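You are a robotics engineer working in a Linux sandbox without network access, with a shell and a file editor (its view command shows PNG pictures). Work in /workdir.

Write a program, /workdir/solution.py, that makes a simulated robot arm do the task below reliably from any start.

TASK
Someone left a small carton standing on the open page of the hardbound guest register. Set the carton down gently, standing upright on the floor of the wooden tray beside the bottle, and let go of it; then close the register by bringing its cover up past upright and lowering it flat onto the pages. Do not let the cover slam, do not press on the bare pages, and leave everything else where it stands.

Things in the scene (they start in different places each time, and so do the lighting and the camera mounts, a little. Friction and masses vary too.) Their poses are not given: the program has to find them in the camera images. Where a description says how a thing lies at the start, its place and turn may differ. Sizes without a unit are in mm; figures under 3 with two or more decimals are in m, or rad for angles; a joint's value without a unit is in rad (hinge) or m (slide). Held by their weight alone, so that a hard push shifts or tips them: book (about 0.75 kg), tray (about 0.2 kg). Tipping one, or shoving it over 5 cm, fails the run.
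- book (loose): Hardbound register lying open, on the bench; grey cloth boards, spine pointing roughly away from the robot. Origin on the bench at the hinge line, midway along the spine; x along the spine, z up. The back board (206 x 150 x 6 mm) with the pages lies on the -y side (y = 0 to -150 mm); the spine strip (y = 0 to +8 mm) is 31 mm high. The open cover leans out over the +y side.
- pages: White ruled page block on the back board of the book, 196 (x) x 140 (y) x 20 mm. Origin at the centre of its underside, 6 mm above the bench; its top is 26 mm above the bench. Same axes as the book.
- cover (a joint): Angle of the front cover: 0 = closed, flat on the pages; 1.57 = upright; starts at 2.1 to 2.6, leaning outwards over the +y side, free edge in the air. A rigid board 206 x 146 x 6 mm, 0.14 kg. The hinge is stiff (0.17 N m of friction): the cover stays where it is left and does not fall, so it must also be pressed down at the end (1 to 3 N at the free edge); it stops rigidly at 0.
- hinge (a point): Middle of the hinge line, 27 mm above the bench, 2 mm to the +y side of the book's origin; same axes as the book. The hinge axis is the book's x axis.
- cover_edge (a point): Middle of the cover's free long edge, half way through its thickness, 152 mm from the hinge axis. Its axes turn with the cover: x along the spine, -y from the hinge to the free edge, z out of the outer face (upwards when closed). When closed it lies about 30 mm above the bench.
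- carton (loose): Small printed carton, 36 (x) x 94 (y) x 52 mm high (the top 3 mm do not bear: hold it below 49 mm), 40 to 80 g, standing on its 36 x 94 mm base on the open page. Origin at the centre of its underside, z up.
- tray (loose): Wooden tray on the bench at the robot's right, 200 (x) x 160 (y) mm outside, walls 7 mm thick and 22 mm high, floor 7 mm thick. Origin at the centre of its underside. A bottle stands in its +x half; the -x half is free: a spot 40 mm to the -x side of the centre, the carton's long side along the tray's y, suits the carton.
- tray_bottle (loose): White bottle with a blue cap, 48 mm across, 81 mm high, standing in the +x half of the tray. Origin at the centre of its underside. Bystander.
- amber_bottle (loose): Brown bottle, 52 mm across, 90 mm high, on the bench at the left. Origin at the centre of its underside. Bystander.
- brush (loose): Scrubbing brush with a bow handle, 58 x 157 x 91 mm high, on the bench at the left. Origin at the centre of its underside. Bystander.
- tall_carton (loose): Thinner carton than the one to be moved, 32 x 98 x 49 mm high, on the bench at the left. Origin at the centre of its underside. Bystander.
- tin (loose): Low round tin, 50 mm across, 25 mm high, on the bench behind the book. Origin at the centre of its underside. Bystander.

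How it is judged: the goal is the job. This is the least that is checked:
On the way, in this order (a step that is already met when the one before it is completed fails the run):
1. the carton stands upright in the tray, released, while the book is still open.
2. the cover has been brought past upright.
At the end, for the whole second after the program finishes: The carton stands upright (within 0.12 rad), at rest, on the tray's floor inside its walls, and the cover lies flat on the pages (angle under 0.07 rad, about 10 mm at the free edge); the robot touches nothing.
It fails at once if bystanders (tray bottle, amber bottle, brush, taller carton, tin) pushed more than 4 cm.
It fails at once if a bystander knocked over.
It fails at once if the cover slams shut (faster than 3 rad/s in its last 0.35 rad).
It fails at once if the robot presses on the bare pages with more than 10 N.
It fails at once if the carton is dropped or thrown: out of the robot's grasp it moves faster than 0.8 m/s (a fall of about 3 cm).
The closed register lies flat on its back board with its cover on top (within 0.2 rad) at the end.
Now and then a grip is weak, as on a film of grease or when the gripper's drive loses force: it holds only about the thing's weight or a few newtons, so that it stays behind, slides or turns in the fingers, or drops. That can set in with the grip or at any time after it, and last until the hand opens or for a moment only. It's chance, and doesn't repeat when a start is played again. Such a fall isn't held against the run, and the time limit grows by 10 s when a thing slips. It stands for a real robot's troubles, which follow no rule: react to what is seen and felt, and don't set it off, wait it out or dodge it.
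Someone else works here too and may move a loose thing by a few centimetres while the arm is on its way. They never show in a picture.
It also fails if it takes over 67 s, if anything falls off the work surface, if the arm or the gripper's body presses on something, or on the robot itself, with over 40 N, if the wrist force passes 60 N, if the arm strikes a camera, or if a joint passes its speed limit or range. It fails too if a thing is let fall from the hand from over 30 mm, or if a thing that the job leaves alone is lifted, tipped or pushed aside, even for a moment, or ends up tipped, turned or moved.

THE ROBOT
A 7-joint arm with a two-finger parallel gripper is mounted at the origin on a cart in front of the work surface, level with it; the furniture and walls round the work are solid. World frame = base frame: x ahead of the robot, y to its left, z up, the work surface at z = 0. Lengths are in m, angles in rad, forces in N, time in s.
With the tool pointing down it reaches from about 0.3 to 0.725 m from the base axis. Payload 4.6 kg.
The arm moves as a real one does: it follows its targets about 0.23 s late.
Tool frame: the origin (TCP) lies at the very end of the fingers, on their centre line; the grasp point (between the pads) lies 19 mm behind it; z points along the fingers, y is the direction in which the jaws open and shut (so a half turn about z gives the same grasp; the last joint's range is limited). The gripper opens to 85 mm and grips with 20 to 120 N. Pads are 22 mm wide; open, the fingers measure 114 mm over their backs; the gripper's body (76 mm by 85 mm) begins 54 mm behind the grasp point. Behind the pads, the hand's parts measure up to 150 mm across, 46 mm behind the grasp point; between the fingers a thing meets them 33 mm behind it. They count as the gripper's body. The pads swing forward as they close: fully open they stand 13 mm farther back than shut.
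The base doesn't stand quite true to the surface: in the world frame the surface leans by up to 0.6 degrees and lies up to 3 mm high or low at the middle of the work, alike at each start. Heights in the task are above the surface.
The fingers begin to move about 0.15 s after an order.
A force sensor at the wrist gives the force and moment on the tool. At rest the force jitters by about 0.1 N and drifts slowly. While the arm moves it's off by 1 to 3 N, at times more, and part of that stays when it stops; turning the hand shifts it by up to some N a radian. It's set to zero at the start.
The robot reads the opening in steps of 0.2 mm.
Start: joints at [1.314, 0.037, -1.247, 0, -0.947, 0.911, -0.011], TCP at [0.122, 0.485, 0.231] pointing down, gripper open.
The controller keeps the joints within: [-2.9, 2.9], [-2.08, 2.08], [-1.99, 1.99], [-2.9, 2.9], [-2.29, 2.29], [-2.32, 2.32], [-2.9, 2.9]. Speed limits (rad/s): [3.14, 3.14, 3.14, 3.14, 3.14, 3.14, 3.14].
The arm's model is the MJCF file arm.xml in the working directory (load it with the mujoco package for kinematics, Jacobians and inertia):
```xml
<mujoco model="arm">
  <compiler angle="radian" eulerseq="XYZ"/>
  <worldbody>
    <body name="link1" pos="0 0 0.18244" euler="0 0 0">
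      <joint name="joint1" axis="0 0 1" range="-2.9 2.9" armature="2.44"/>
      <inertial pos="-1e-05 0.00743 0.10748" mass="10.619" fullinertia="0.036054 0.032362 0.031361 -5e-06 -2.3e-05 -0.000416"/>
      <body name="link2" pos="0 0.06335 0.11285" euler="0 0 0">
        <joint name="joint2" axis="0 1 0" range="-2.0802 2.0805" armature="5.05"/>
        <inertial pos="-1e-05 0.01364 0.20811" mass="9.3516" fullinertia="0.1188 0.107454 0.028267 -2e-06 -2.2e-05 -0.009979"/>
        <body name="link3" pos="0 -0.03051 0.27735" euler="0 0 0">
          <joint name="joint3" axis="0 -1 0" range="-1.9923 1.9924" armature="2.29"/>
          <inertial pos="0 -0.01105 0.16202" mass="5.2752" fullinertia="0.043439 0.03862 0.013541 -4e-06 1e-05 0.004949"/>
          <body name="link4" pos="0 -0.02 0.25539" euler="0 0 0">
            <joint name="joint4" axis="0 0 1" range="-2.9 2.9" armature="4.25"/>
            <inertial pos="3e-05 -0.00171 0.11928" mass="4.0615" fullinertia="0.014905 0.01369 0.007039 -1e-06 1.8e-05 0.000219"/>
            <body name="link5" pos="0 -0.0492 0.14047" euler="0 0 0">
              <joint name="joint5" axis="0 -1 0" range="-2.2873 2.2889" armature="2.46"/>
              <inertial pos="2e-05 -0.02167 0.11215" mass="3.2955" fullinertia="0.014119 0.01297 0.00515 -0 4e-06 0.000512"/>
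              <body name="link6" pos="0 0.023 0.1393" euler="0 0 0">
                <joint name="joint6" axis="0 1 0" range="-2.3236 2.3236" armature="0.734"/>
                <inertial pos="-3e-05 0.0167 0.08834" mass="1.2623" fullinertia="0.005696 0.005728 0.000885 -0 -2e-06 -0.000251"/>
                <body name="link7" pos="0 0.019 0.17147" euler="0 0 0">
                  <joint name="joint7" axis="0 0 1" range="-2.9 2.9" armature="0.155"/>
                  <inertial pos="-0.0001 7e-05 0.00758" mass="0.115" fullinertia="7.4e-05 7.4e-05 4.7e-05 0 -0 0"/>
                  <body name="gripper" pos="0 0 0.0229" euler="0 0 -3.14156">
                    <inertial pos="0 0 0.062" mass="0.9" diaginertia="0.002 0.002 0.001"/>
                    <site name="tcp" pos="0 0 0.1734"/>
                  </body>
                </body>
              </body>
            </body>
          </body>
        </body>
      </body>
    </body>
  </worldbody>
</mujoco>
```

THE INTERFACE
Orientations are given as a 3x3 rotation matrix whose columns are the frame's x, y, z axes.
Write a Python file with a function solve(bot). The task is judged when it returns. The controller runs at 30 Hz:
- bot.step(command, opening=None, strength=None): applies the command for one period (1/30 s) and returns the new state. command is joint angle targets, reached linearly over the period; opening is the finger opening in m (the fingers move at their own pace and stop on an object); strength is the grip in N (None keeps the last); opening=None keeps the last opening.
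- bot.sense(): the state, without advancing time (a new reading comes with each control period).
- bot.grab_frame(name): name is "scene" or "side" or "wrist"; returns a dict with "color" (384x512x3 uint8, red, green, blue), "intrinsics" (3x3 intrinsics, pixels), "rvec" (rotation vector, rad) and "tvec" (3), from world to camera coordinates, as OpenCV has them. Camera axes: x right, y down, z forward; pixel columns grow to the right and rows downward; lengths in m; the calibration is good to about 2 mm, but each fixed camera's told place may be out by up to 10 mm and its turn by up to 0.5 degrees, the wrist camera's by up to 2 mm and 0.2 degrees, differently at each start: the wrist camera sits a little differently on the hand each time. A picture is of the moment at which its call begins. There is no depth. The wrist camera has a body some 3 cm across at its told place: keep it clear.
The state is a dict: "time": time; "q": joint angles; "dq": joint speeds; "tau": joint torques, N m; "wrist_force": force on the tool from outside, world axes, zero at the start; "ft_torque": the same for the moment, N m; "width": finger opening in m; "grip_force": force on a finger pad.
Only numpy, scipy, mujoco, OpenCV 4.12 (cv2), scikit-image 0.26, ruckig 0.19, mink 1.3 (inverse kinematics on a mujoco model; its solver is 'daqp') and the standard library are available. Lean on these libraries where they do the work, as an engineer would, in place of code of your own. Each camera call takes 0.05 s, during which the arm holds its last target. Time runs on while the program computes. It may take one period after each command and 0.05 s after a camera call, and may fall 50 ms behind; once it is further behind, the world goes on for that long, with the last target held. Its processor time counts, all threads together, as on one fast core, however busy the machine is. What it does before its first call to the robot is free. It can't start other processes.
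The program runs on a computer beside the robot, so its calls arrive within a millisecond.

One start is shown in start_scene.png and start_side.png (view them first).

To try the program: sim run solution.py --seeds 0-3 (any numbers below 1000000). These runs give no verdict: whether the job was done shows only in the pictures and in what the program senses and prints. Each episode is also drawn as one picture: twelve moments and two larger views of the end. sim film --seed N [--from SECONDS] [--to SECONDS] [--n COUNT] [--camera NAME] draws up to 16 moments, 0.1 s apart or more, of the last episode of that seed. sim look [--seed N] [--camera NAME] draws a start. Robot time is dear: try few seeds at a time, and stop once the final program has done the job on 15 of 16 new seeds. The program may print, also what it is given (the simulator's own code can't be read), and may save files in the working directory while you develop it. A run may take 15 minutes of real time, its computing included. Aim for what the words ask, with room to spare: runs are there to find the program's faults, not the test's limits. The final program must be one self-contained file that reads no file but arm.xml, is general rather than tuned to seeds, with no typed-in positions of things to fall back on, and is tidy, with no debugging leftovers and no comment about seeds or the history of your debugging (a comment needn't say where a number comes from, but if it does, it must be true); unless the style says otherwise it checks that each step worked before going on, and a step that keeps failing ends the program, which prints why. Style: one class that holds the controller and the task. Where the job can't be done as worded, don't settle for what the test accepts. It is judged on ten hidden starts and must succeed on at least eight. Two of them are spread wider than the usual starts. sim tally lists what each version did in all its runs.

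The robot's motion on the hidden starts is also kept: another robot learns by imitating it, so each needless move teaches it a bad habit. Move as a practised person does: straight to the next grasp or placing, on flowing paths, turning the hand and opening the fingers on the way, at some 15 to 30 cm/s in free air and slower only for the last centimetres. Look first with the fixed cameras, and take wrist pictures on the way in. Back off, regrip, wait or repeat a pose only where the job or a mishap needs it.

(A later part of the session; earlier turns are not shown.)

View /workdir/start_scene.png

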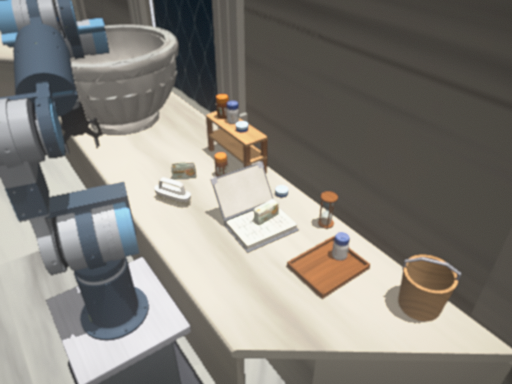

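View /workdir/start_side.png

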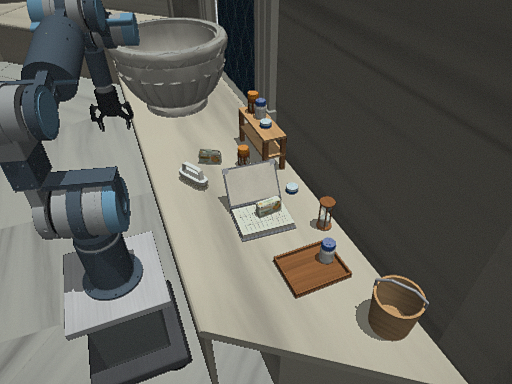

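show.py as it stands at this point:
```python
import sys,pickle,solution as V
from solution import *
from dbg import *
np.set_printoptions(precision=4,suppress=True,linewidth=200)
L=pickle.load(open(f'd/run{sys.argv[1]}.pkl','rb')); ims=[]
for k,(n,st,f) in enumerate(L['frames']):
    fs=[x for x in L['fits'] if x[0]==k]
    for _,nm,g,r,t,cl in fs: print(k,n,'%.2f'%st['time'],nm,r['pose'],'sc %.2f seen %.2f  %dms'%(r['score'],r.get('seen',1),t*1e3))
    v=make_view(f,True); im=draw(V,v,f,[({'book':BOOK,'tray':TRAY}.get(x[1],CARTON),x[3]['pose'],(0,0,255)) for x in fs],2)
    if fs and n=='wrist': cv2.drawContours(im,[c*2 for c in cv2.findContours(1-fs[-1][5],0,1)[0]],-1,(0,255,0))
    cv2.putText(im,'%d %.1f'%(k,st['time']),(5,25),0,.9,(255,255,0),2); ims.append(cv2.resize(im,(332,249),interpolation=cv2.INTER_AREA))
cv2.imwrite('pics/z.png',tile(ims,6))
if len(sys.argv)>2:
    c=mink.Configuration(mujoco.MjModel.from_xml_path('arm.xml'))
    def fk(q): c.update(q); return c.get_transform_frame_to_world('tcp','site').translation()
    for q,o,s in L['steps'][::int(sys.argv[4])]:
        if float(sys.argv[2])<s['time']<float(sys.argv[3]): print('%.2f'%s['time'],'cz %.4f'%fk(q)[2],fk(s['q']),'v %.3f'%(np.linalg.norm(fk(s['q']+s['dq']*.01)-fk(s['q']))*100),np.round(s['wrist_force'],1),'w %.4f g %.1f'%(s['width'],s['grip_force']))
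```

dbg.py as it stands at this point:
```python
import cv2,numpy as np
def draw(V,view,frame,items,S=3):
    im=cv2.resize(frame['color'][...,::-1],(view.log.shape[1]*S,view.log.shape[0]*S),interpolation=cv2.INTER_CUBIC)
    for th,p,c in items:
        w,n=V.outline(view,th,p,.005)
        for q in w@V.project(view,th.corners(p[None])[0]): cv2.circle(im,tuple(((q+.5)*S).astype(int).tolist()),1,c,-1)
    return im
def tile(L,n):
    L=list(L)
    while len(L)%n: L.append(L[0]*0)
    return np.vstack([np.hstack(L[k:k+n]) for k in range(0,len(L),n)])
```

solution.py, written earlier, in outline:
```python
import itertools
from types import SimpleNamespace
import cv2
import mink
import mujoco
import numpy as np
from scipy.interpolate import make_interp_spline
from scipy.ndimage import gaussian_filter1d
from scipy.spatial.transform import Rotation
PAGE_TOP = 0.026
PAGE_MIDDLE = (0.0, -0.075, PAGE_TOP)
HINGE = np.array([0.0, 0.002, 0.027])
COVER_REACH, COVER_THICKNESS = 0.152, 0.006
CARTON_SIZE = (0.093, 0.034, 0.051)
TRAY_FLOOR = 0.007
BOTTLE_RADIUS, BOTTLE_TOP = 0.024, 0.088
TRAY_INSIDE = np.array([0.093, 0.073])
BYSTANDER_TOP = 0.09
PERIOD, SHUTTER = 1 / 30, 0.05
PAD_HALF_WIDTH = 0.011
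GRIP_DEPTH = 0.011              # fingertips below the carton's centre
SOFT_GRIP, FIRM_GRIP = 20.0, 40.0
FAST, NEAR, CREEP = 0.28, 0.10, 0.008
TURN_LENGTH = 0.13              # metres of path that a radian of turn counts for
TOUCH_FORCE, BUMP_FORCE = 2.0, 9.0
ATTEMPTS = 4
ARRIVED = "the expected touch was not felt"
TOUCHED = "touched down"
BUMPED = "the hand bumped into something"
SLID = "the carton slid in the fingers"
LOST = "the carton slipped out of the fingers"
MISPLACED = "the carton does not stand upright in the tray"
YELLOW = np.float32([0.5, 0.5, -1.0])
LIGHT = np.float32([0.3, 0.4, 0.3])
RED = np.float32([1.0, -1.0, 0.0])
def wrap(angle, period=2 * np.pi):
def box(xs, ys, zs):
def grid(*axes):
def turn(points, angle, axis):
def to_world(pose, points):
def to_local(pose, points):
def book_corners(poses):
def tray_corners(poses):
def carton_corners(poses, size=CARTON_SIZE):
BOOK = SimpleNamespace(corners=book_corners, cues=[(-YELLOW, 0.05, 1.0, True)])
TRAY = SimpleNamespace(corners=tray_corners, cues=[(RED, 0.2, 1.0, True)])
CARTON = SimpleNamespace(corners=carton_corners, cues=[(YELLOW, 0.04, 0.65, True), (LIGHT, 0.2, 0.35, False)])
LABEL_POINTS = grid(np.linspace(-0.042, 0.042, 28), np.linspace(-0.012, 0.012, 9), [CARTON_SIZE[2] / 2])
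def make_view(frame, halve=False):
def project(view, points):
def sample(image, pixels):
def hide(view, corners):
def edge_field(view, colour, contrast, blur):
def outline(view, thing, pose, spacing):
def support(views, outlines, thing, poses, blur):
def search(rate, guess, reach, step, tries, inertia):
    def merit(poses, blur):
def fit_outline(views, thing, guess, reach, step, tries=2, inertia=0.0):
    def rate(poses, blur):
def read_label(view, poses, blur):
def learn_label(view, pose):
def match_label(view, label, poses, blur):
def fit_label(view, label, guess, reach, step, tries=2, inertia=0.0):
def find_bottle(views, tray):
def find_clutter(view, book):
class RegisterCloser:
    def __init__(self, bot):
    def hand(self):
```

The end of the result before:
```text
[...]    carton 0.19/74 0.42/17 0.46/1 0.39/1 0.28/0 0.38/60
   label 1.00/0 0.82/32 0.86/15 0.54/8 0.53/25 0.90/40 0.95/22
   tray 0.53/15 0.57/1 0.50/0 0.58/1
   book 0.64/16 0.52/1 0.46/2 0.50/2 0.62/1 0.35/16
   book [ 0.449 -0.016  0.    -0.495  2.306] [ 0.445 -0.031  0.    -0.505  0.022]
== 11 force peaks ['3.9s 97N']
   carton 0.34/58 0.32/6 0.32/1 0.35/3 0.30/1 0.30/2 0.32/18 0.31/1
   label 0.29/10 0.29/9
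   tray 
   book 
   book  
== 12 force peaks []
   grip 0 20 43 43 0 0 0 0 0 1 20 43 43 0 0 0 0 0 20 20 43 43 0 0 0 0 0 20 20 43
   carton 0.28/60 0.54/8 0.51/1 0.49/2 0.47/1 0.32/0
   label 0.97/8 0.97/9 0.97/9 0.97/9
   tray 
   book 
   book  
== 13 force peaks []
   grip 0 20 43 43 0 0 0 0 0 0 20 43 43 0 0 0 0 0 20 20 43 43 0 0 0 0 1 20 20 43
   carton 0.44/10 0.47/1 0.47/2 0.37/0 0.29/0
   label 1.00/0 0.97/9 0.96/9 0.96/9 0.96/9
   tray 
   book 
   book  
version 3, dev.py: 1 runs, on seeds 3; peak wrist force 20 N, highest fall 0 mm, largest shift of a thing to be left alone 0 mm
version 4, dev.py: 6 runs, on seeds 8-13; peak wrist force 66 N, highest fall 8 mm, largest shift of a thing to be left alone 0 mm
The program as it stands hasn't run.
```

```bash
cd /workdir; python show.py 12 4 6.5 1; cp pics/z.png pics/z12.png; python - <<'E'
import pickle,solution as V
from solution import *
from dbg import *
L2=[]
for sd,ks in((8,(3,5,7)),(11,(3,5,7)),(10,(4,6,7))):
    L=pickle.load(open(f'd/run{sd}.pkl','rb'))
    for k in ks[:2] if sd!=10 else ks[1:]:
        f=L['frames'][k][2]; v=make_view(f,True)
        L2.append(draw(V,v,f,[(CARTON,x[3]['pose'],(0,0,255)) for x in L['fits'] if x[0]==k],2))
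        l=v.log-v.log.mean(2,keepdims=True); L2.append(cv2.resize(np.clip(128+l*900,0,255).astype(np.uint8)[...,::-1],None,fx=2,fy=2))
cv2.imwrite('pics/z.png',tile(L2,4))
E
```

View /workdir/pics/z.png

View /workdir/pics/z12.png

```text
1 side 0.05 book [ 0.4337  0.0175  0.     -0.0554  2.0927] sc 0.37 seen 1.00  115ms
1 side 0.05 book [ 0.4485  0.0137  0.     -0.0949  2.5819] sc 0.48 seen 1.00  11ms
1 side 0.05 book [ 0.436   0.0223  0.     -0.0926  2.5383] sc 0.58 seen 1.00  11ms
1 side 0.05 tray [ 0.6395 -0.2802  0.     -0.1529  0.    ] sc 0.48 seen 1.00  47ms
1 side 0.05 carton [ 0.4658 -0.0381  0.0515  0.2874  0.    ] sc 0.48 seen 0.69  47ms
2 wrist 2.24 carton [ 0.4173 -0.0027  0.0515 -0.0988  0.    ] sc 0.28 seen 0.76  15ms
3 wrist 2.49 carton [ 0.4655 -0.0463  0.0515  0.1753  0.    ] sc 0.54 seen 0.75  16ms
4 wrist 2.74 carton [ 0.4662 -0.0462  0.0515  0.1643  0.    ] sc 0.51 seen 1.00  14ms
5 wrist 2.99 carton [ 0.466  -0.0442  0.0515  0.1556  0.    ] sc 0.49 seen 1.00  11ms
6 wrist 3.24 carton [ 0.4656 -0.0431  0.0515  0.1459  0.    ] sc 0.47 seen 1.00  11ms
7 wrist 3.49 carton [ 0.4661 -0.0432  0.0515  0.1451  0.    ] sc 0.32 seen 1.00  11ms
9 wrist 4.99 label [ 0.4638 -0.0435  0.0512  0.145  -0.0372] sc 0.97 seen 1.00  19ms
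11 wrist 6.56 label [ 0.4624 -0.0438  0.0511  0.1451 -0.0109] sc 0.97 seen 1.00  21ms
13 wrist 8.12 label [ 0.4624 -0.0439  0.0512  0.1451 -0.0077] sc 0.97 seen 1.00  19ms
15 wrist 9.69 label [ 0.4628 -0.0438  0.0511  0.1451 -0.0114] sc 0.97 seen 1.00  19ms
4.01 cz 0.0408 [ 0.4661 -0.0432  0.0536] v 0.078 [0.4 1.4 0.3] w 0.0700 g 0.0
4.04 cz 0.0405 [ 0.4661 -0.0432  0.0512] v 0.069 [-0.3  1.6  0. ] w 0.0700 g 0.0
4.08 cz 0.0405 [ 0.4661 -0.0432  0.0491] v 0.058 [-0.3  1.7  0.2] w 0.0700 g 0.0
4.11 cz 0.0405 [ 0.466  -0.0432  0.0473] v 0.048 [0.1 1.6 0. ] w 0.0700 g 0.0
4.14 cz 0.0405 [ 0.466  -0.0432  0.0459] v 0.039 [-0.2  1.5 -0.4] w 0.0700 g 0.0
4.17 cz 0.0405 [ 0.466  -0.0432  0.0447] v 0.031 [-0.5  1.1  0.2] w 0.0700 g 0.0
4.21 cz 0.0405 [ 0.4661 -0.0432  0.0438] v 0.024 [ 0.   1.4 -0.2] w 0.0686 g 0.0
4.24 cz 0.0405 [ 0.4661 -0.0432  0.0431] v 0.019 [-0.1  1.6 -0.2] w 0.0642 g 0.0
4.28 cz 0.0405 [ 0.4661 -0.0432  0.0426] v 0.015 [ 0.1  1.2 -0.2] w 0.0594 g 0.0
4.31 cz 0.0405 [ 0.4661 -0.0432  0.0421] v 0.012 [-0.   1.4 -0.2] w 0.0544 g 0.0
4.34 cz 0.0408 [ 0.4661 -0.0432  0.0418] v 0.009 [ 0.3  1.6 -0.4] w 0.0495 g 0.0
4.38 cz 0.0410 [ 0.4661 -0.0432  0.0415] v 0.006 [ 0.3  1.1 -0.3] w 0.0444 g 0.0
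4.41 cz 0.0413 [ 0.4661 -0.0432  0.0414] v 0.004 [ 0.2  1.3 -0.1] w 0.0422 g 0.0
4.44 cz 0.0416 [ 0.4661 -0.0432  0.0413] v 0.002 [-0.   1.2 -0.1] w 0.0421 g 0.0
4.47 cz 0.0418 [ 0.4661 -0.0432  0.0412] v 0.001 [0.  1.3 0.3] w 0.0411 g 0.0
4.51 cz 0.0421 [ 0.4662 -0.0432  0.0412] v 0.002 [-0.1  1.1 -0.1] w 0.0398 g 0.0
4.54 cz 0.0424 [ 0.4662 -0.0432  0.0412] v 0.001 [ 0.1  1.2 -0.1] w 0.0384 g 0.0
4.58 cz 0.0426 [ 0.4662 -0.0432  0.0412] v 0.001 [0.5 0.2 0.5] w 0.0371 g 0.2
4.61 cz 0.0429 [ 0.4662 -0.0432  0.0412] v 0.002 [0.1 1.2 0.4] w 0.0358 g 0.6
4.64 cz 0.0432 [ 0.4662 -0.0433  0.0413] v 0.002 [-0.1  1.8  3. ] w 0.0355 g 19.6
4.72 cz 0.0438 [ 0.4659 -0.0432  0.0415] v 0.005 [-0.3  1.  -0.6] w 0.0355 g 20.0
4.76 cz 0.0448 [ 0.4658 -0.0432  0.0416] v 0.005 [-0.1  1.4 -0.5] w 0.0355 g 20.0
4.79 cz 0.0467 [ 0.4658 -0.0432  0.0418] v 0.010 [-0.1  1.3 -0.4] w 0.0355 g 20.0
4.83 cz 0.0494 [ 0.4659 -0.0432  0.0422] v 0.016 [ 0.1  0.6 -0.1] w 0.0355 g 20.0
4.86 cz 0.0529 [ 0.466  -0.0432  0.0428] v 0.024 [-0.3  0.9 -0.6] w 0.0355 g 20.0
4.89 cz 0.0570 [ 0.4661 -0.0432  0.0438] v 0.033 [-0.   1.3 -1. ] w 0.0355 g 20.0
4.92 cz 0.0609 [ 0.4661 -0.0432  0.0451] v 0.047 [ 0.2  1.3 -0.7] w 0.0355 g 20.0
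4.96 cz 0.0642 [ 0.466  -0.0432  0.0469] v 0.060 [-0.   1.7 -0.7] w 0.0353 g 42.6
4.99 cz 0.0685 [ 0.466  -0.0432  0.0491] v 0.071 [-0.   1.2 -0.9] w 0.0353 g 42.6
5.08 cz 0.0486 [ 0.4665 -0.0439  0.0558] v 0.082 [-0.1  0.7 -0.4] w 0.0353 g 42.6
5.11 cz 0.0486 [ 0.4669 -0.0443  0.0579] v 0.044 [-0.3  0.5  1.1] w 0.0353 g 42.6
5.14 cz 0.0486 [ 0.4672 -0.0445  0.0584] v 0.011 [1.  0.6 0.4] w 0.0353 g 42.6
5.17 cz 0.0486 [ 0.467  -0.0445  0.058 ] v 0.022 [-0.3  1.6  0.3] w 0.0353 g 42.6
5.21 cz 0.0486 [ 0.4668 -0.0444  0.057 ] v 0.036 [-0.1  1.  -0.3] w 0.0353 g 42.6
5.24 cz 0.0486 [ 0.4667 -0.0444  0.0558] v 0.040 [-0.2  1.5 -0.2] w 0.0353 g 42.6
5.28 cz 0.0486 [ 0.4665 -0.0444  0.0545] v 0.037 [ 0.3  0.9 -0.6] w 0.0353 g 42.6
5.31 cz 0.0486 [ 0.4664 -0.0443  0.0533] v 0.032 [-0.5  1.1  0. ] w 0.0366 g 0.0
5.34 cz 0.0486 [ 0.4663 -0.0442  0.0524] v 0.026 [-0.   1.1 -0.1] w 0.0411 g 0.0
5.38 cz 0.0481 [ 0.4662 -0.044   0.0516] v 0.021 [0.1 1.1 0.3] w 0.0460 g 0.0
5.41 cz 0.0471 [ 0.4661 -0.0439  0.051 ] v 0.018 [-0.1  1.2  0.1] w 0.0510 g 0.0
5.44 cz 0.0452 [ 0.4661 -0.0438  0.0504] v 0.016 [-0.2  1.2  0.3] w 0.0536 g 0.0
5.47 cz 0.0434 [ 0.4661 -0.0437  0.0498] v 0.019 [-0.7  1.1  0.5] w 0.0540 g 0.0
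5.51 cz 0.0420 [ 0.4661 -0.0437  0.0491] v 0.024 [-0.   1.1  0.5] w 0.0554 g 0.0
5.54 cz 0.0412 [ 0.4662 -0.0436  0.0483] v 0.028 [-0.   1.2  0.4] w 0.0599 g 0.0
5.58 cz 0.0408 [ 0.4662 -0.0436  0.0473] v 0.031 [0.1 1.  0.1] w 0.0645 g 0.0
5.61 cz 0.0405 [ 0.4662 -0.0435  0.0462] v 0.031 [ 0.2  0.8 -0.4] w 0.0690 g 0.0
5.64 cz 0.0405 [ 0.4662 -0.0435  0.0452] v 0.029 [ 0.1  1.4 -0.6] w 0.0700 g 0.0
5.67 cz 0.0405 [ 0.4661 -0.0434  0.0443] v 0.025 [-0.2  1.  -0.6] w 0.0700 g 0.0
5.71 cz 0.0405 [ 0.4661 -0.0434  0.0435] v 0.022 [ 0.2  1.  -0.5] w 0.0700 g 0.0
5.74 cz 0.0405 [ 0.4661 -0.0434  0.0428] v 0.017 [-0.2  1.4 -0.5] w 0.0700 g 0.0
5.78 cz 0.0405 [ 0.4661 -0.0434  0.0423] v 0.014 [-0.2  1.2 -0.2] w 0.0686 g 0.0
5.81 cz 0.0405 [ 0.4661 -0.0433  0.0419] v 0.010 [-0.1  1.1 -0. ] w 0.0642 g 0.0
5.84 cz 0.0405 [ 0.4661 -0.0433  0.0416] v 0.008 [0.1 0.9 0.1] w 0.0594 g 0.0
5.88 cz 0.0405 [ 0.4661 -0.0433  0.0414] v 0.006 [ 0.   0.9 -0. ] w 0.0544 g 0.0
5.91 cz 0.0408 [ 0.4662 -0.0433  0.0412] v 0.005 [ 0.1  0.9 -0.1] w 0.0495 g 0.0
5.94 cz 0.0410 [ 0.4662 -0.0433  0.041 ] v 0.003 [ 0.2  1.  -0.2] w 0.0444 g 0.0
5.97 cz 0.0413 [ 0.4662 -0.0433  0.041 ] v 0.002 [0.2 1.2 0.1] w 0.0422 g 0.0
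6.01 cz 0.0416 [ 0.4662 -0.0433  0.0409] v 0.000 [0.1 0.8 0.2] w 0.0421 g 0.0
6.04 cz 0.0418 [ 0.4662 -0.0433  0.0409] v 0.001 [-0.2  1.1  0.1] w 0.0411 g 0.0
6.08 cz 0.0421 [ 0.4662 -0.0433  0.0409] v 0.002 [ 0.3 -0.   1. ] w 0.0398 g 0.6
6.11 cz 0.0424 [ 0.4662 -0.0433  0.0409] v 0.002 [0.3 0.7 0.4] w 0.0384 g 0.2
6.14 cz 0.0426 [ 0.4662 -0.0433  0.0409] v 0.004 [0.2 0.7 0.4] w 0.0371 g 0.2
6.17 cz 0.0429 [ 0.4662 -0.0433  0.0409] v 0.004 [0.4 1.  1.1] w 0.0358 g 0.6
6.21 cz 0.0432 [ 0.4662 -0.0433  0.041 ] v 0.002 [-1.1  0.9  1.4] w 0.0355 g 19.9
6.29 cz 0.0438 [ 0.4662 -0.0433  0.0413] v 0.006 [-0.4  1.1 -0.3] w 0.0355 g 20.0
6.33 cz 0.0448 [ 0.4662 -0.0433  0.0415] v 0.008 [ 0.1  0.8 -0.6] w 0.0355 g 20.0
6.36 cz 0.0467 [ 0.4663 -0.0433  0.0419] v 0.011 [ 0.3  0.9 -0.5] w 0.0355 g 20.0
6.39 cz 0.0494 [ 0.4662 -0.0433  0.0423] v 0.016 [ 0.3  0.8 -0.6] w 0.0355 g 20.0
6.42 cz 0.0529 [ 0.4662 -0.0433  0.043 ] v 0.023 [ 0.3  0.6 -1.1] w 0.0355 g 20.0
6.46 cz 0.0570 [ 0.4662 -0.0433  0.0439] v 0.033 [ 0.6  0.8 -1.2] w 0.0355 g 20.0
6.49 cz 0.0609 [ 0.4661 -0.0433  0.0452] v 0.047 [ 0.3  0.7 -1.1] w 0.0355 g 20.0
```

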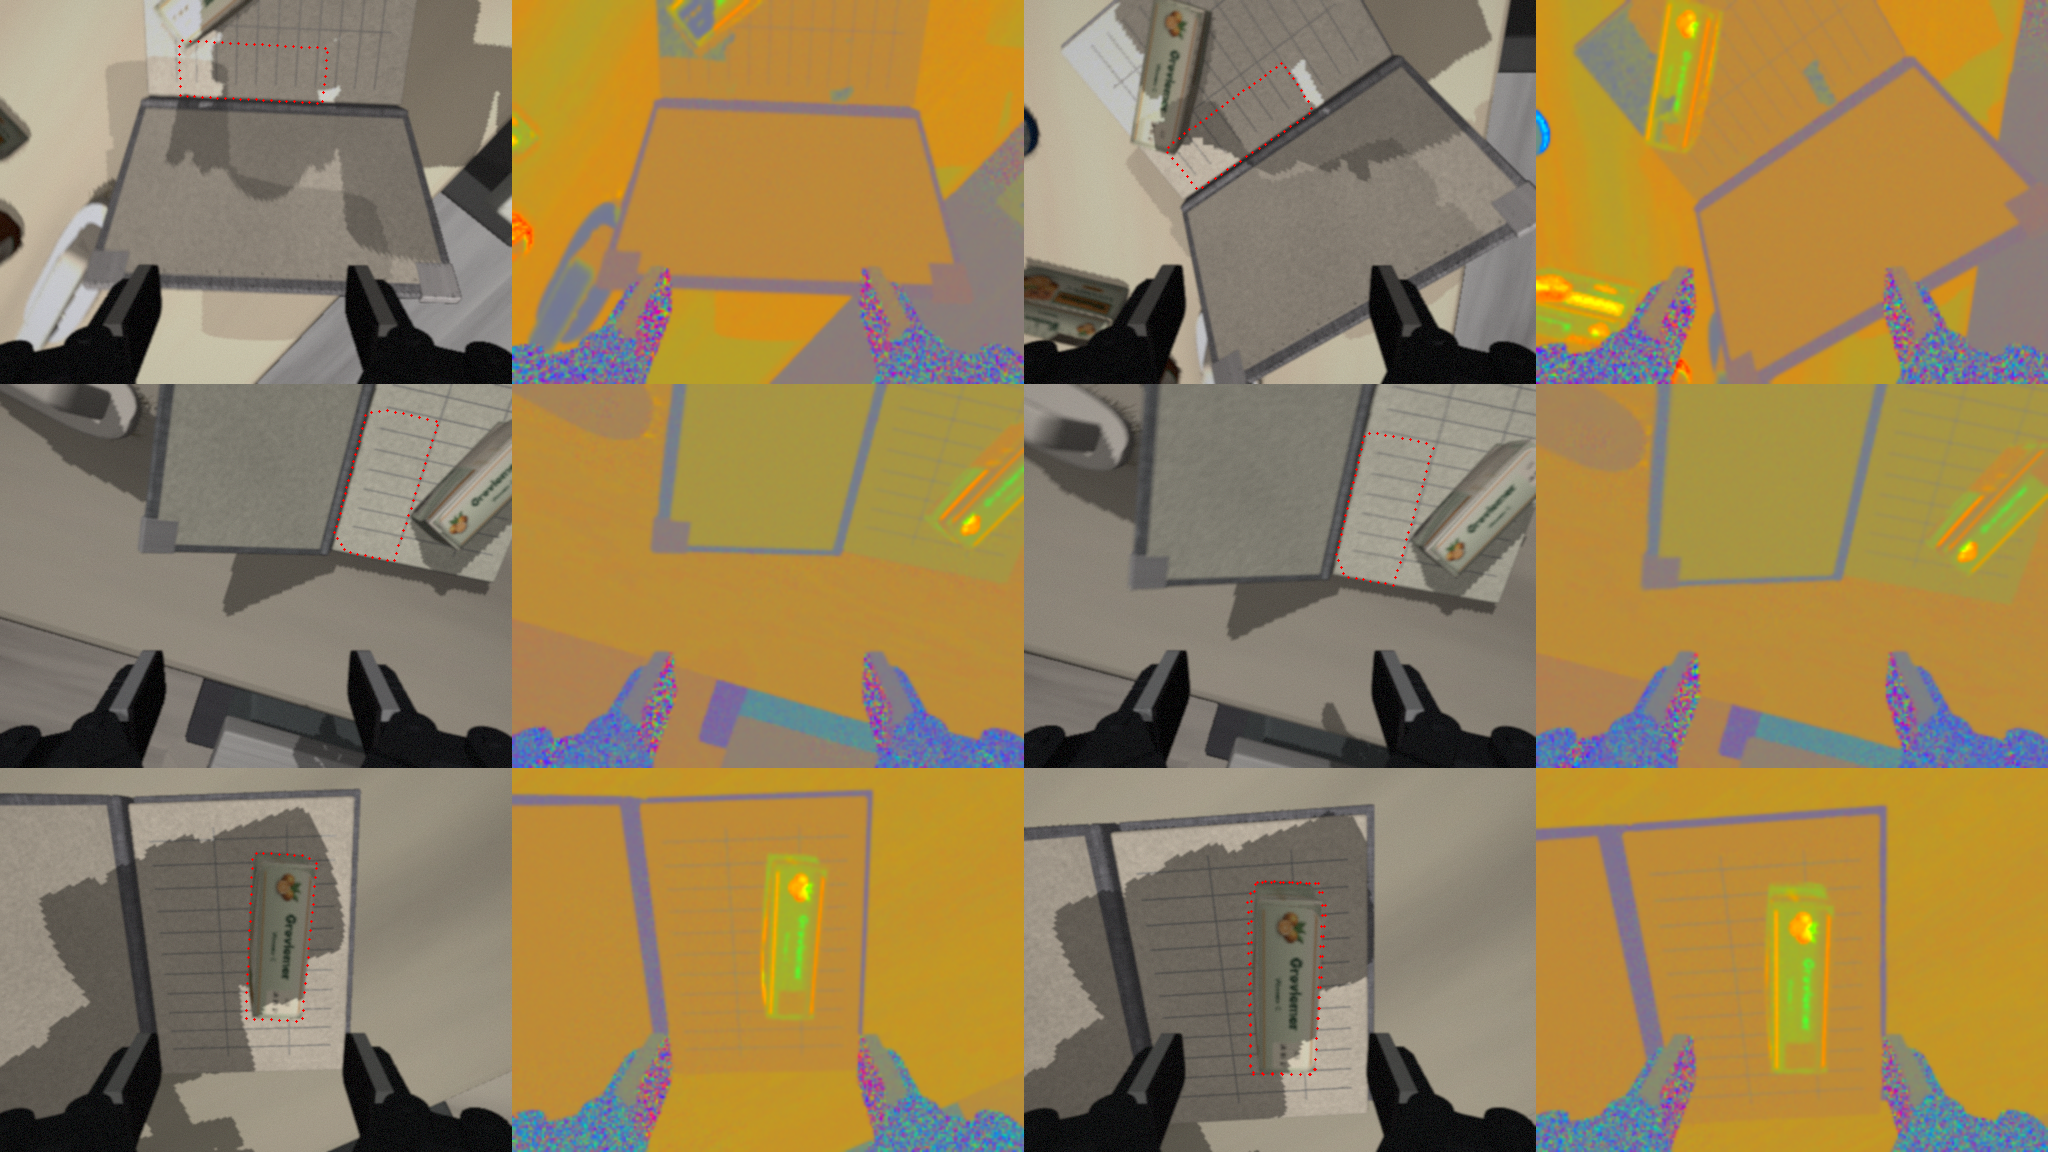

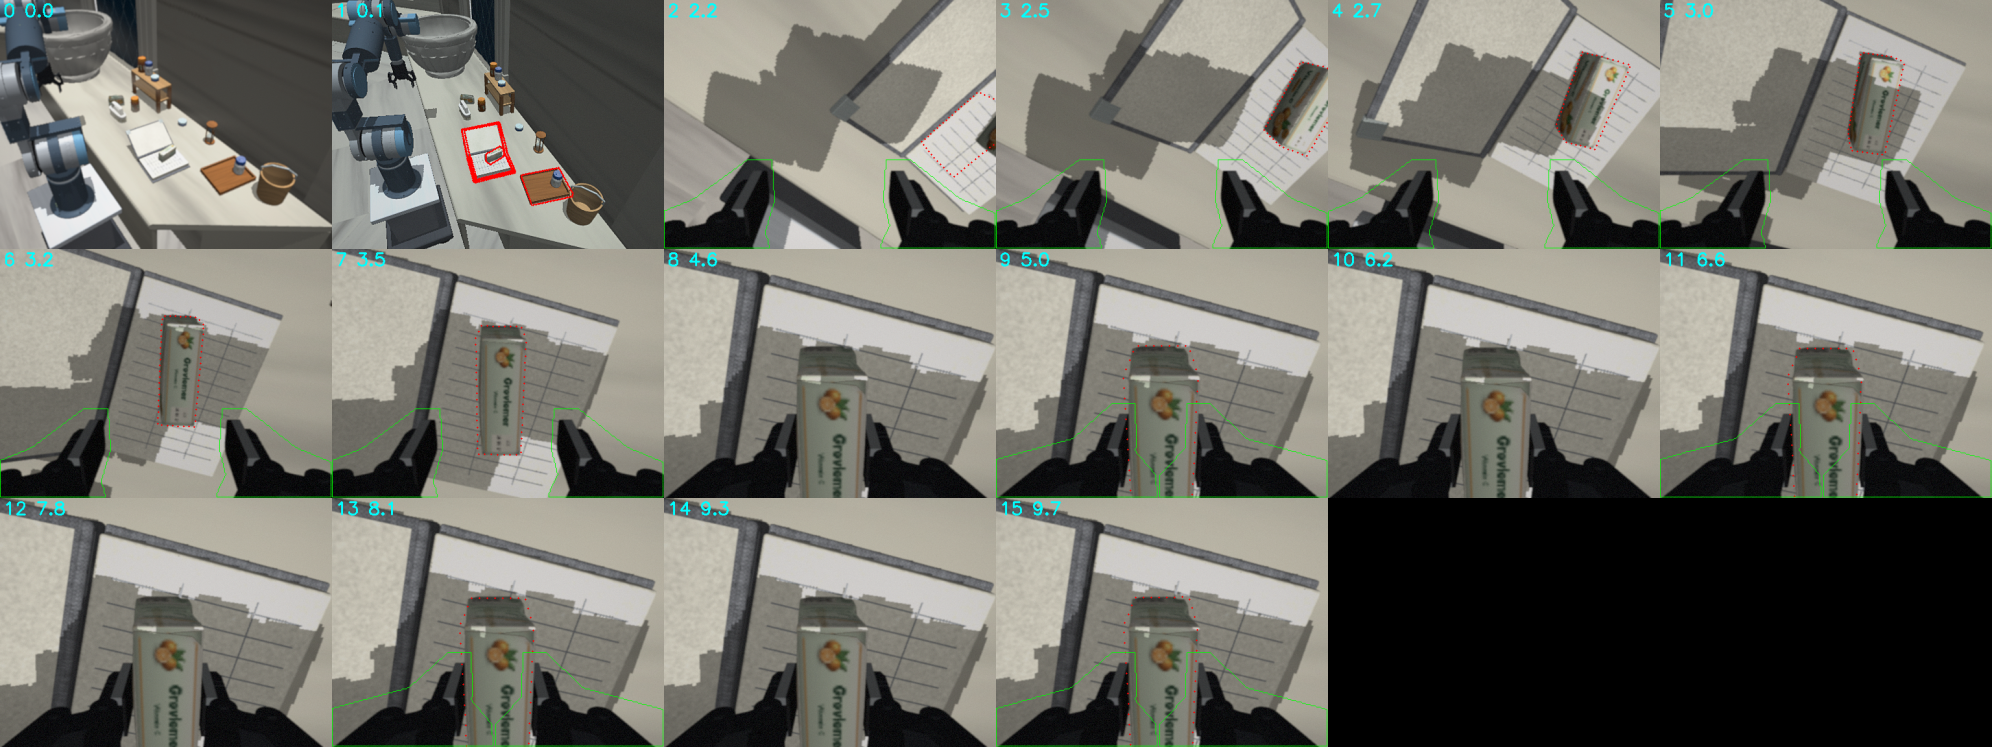

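```bash
cd /workdir; cat > t4.py <<'E'
import pickle,solution as V
from solution import *
from dbg import *
np.set_printoptions(precision=4,suppress=True,linewidth=200)
c=mink.Configuration(mujoco.MjModel.from_xml_path('arm.xml'))
def fk(q): c.update(q); return c.get_transform_frame_to_world('tcp','site')
for sd in (12,10):
  L=pickle.load(open(f'd/run{sd}.pkl','rb'))
  for n,st,f in L['frames'][2:20]:
    T=fk(st['q']); print('%.2f'%st['time'],T.inverse().apply(make_view(f).eye), T.inverse().apply(fk(st['q']+st['dq']*.01).translation())*100)
ims=[];T=[]
g=grid(np.arange(-.055,.0551,.0005),np.arange(-.025,.0251,.0005),[.0255]).reshape(221,101,3)
for sd in (3,9,10,12,13):
    L=pickle.load(open(f'd/run{sd}.pkl','rb'))
    for k,nm,_,r,_,_ in L['fits']:
        if nm=='carton' and k>1 and r['score']>.385 and r['seen']>.95:
            f=L['frames'][k][2]; v=make_view(f); p=project(v,to_world(r['pose'],g)); t=sample(v.log,p); im=sample(f['color'],p)
            if (t@YELLOW)[:60].max()>(t@YELLOW)[-60:].max(): t=t[::-1,::-1];im=im[::-1,::-1]
            ims.append(im[...,::-1]);T.append(t-t.mean(2,keepdims=True))
M=np.mean(T,0); np.save('d/M.npy',M); M=M-M[:8].mean((0,1))
a=tile(ims,9); b=cv2.resize(np.clip(128+M*600,0,255).astype(np.uint8)[...,::-1],(202,a.shape[0]))
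cv2.imwrite('pics/z.png',cv2.resize(np.hstack([a,b]),None,fx=1.7,fy=1.7))
E
python t4.py
```

View /workdir/pics/z.png

```text
2.24 [ 0.0842  0.0024 -0.1426] [-0.0174  0.2715  0.0147]
2.49 [ 0.0842  0.0024 -0.1426] [0.0082 0.2484 0.0258]
2.74 [ 0.0843  0.0024 -0.1426] [0.0237 0.2279 0.0502]
2.99 [ 0.0842  0.0024 -0.1426] [0.0511 0.1862 0.1014]
3.24 [ 0.0842  0.0024 -0.1426] [0.0345 0.0816 0.1412]
3.49 [ 0.0842  0.0024 -0.1426] [0.0058 0.01   0.1466]
4.64 [ 0.0842  0.0024 -0.1426] [-0.0014  0.0001 -0.0018]
4.99 [ 0.0842  0.0024 -0.1426] [ 0.0003  0.0007 -0.0713]
6.21 [ 0.0842  0.0024 -0.1426] [ 0.0017 -0.0002 -0.0015]
6.56 [ 0.0842  0.0024 -0.1426] [ 0.0014  0.0008 -0.0711]
7.78 [ 0.0842  0.0024 -0.1426] [ 0.0015  0.0003 -0.0012]
8.12 [ 0.0842  0.0024 -0.1426] [ 0.0019 -0.0001 -0.0713]
9.34 [ 0.0842  0.0024 -0.1426] [ 0.0012 -0.     -0.0016]
9.69 [ 0.0842  0.0024 -0.1426] [ 0.0011  0.0007 -0.0711]
2.42 [ 0.0842  0.0024 -0.1426] [0.1074 0.2358 0.0136]
2.67 [ 0.0842  0.0024 -0.1426] [0.1377 0.1977 0.023 ]
2.92 [ 0.0842  0.0024 -0.1426] [0.1434 0.1496 0.0446]
3.17 [ 0.0842  0.0024 -0.1426] [0.1402 0.1497 0.0887]
3.42 [ 0.0842  0.0024 -0.1426] [0.0916 0.0751 0.1317]
3.67 [ 0.0842  0.0024 -0.1426] [0.0198 0.0138 0.1521]
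3.92 [ 0.0842  0.0024 -0.1426] [0.0029 0.0005 0.1127]
5.21 [ 0.0842  0.0024 -0.1426] [ 0.0031 -0.0017 -0.0051]
5.56 [ 0.0842  0.0024 -0.1426] [-0.0002  0.0003 -0.0713]
5.71 [ 0.0843  0.0024 -0.1426] [ 0.0458  0.0207 -0.0801]
5.96 [ 0.0842  0.0024 -0.1426] [ 0.1511  0.0583 -0.0272]
6.21 [ 0.0842  0.0024 -0.1426] [ 0.2073  0.0349 -0.0002]
6.46 [ 0.0842  0.0024 -0.1426] [ 0.2025 -0.0101  0.0058]
6.71 [ 0.0842  0.0024 -0.1426] [ 0.205  -0.025   0.0084]
6.96 [ 0.0842  0.0024 -0.1426] [ 0.1382 -0.0041 -0.0276]
7.21 [ 0.0842  0.0024 -0.1426] [ 0.1138  0.0009 -0.0066]
9.99 [ 0.0842  0.0024 -0.1426] [ 0.0399  0.0128 -0.1695]
11.14 [ 0.0842  0.0024 -0.1426] [-0.0419 -0.0007 -0.0368]
```

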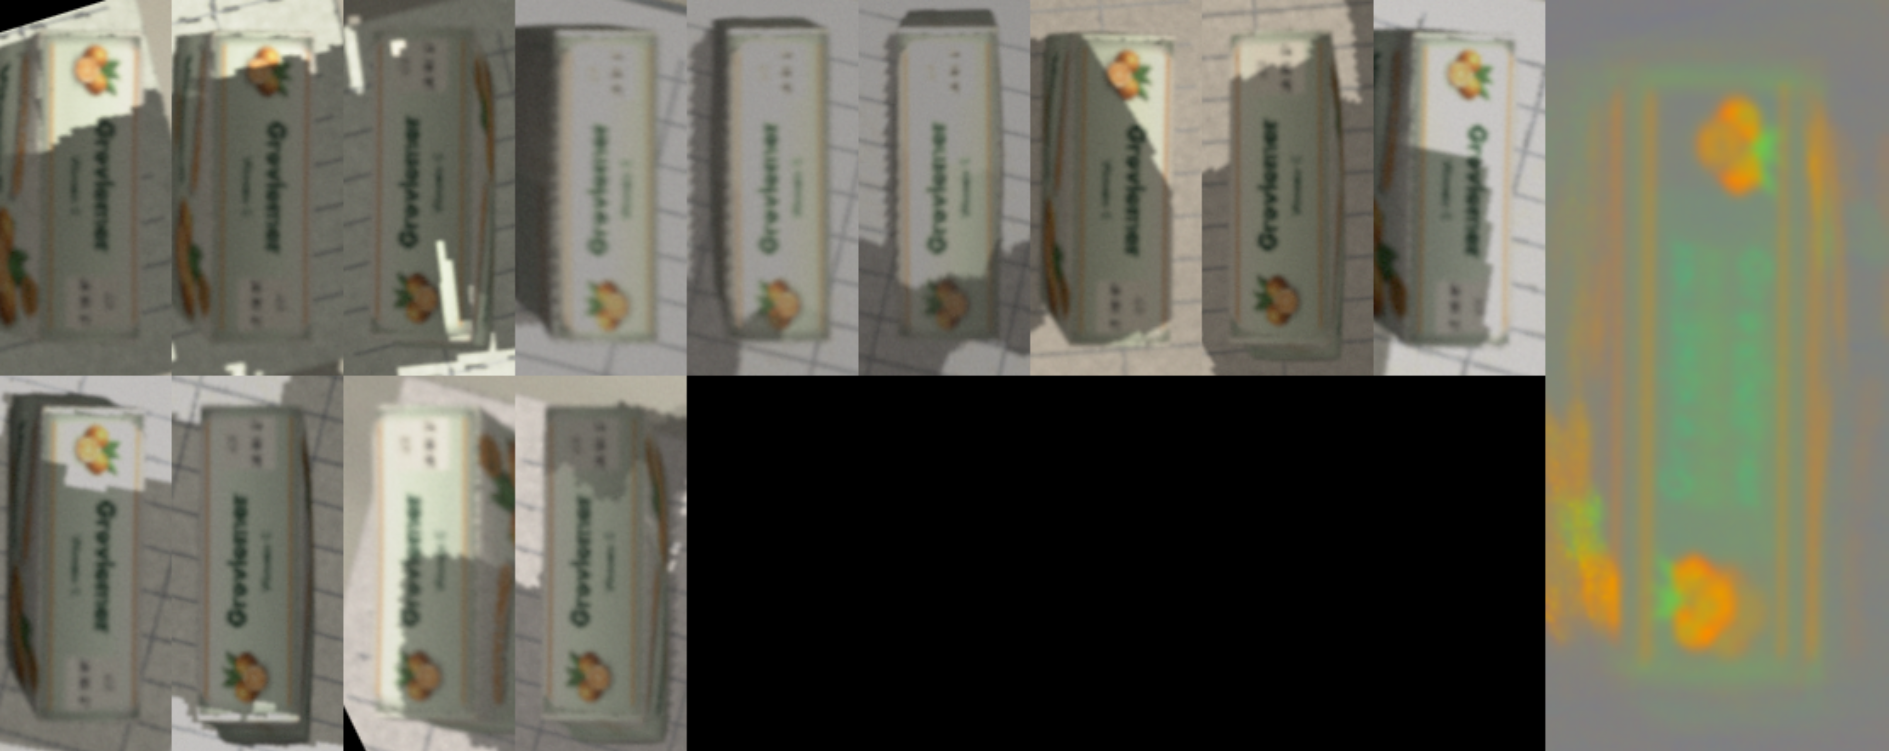

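```bash
cd /workdir; sed -i 's/(t@YELLOW)\[:60\].max()>(t@YELLOW)\[-60:\].max()/(t@YELLOW)[25:55,38:62].mean()>(t@YELLOW)[-55:-25,38:62].mean()/' t4.py; python t4.py >/dev/null; python - <<'E'
from solution import *
from scipy.optimize import least_squares
np.set_printoptions(precision=2,suppress=True)
M=np.load('d/M.npy'); T=np.stack([M@YELLOW,M@(1.5*RED)],-1)[20:-20,22:-22]
g=grid(np.arange(-45,45.1,.5),np.arange(-14,14.1,.5))
P=np.array([[33,2,7,5,.6,.5],[33,-5,5,2,.3,-.4],[0,11,43,1,.2,.2],[0,-11,43,1,.2,.2],[0,-3,19,2.5,.1,-.2],[0,5,9,1.5,0,-.1],[-33,2,7,7,-.05,.05]],float)
def mod(p):
    Q=p[2:].reshape(-1,6); return p[:2]+np.exp(-(((g[:,None]-Q[:,:2])/Q[:,2:4])**4).sum(2))@Q[:,4:]
r=least_squares(lambda p:(mod(p)-T.reshape(-1,2)).ravel(),np.r_[.1,0,P.ravel()]); print(r.x[:2],r.x[2:].reshape(-1,6),r.fun.std(),T.std((0,1)))
m=mod(r.x).reshape(T.shape)
cv2.imwrite('pics/z.png',cv2.resize(np.clip(100+200*np.hstack([T[...,0],m[...,0],T[...,1],m[...,1]]),0,255).astype(np.uint8),None,fx=3,fy=3))
E
```

View /workdir/pics/z.png

```text
[0.12 0.05] [[ 33.5   -2.2    6.47   4.67   0.5    0.55]
 [ 33.24  -4.09   3.64   4.76  -0.07  -0.35]
 [ -0.4    9.85  45.93   1.16   0.11   0.09]
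 [-10.39 -14.93  32.89   1.48   0.06   0.09]
 [ -1.15  -4.89  20.32   1.91  -0.01  -0.12]
 [-46.22   0.11 111.45  11.59  -0.03  -0.1 ]
 [-34.37  -1.79   9.77   8.65  -0.01   0.1 ]] 0.02876253755675159 [0.08 0.08]
```

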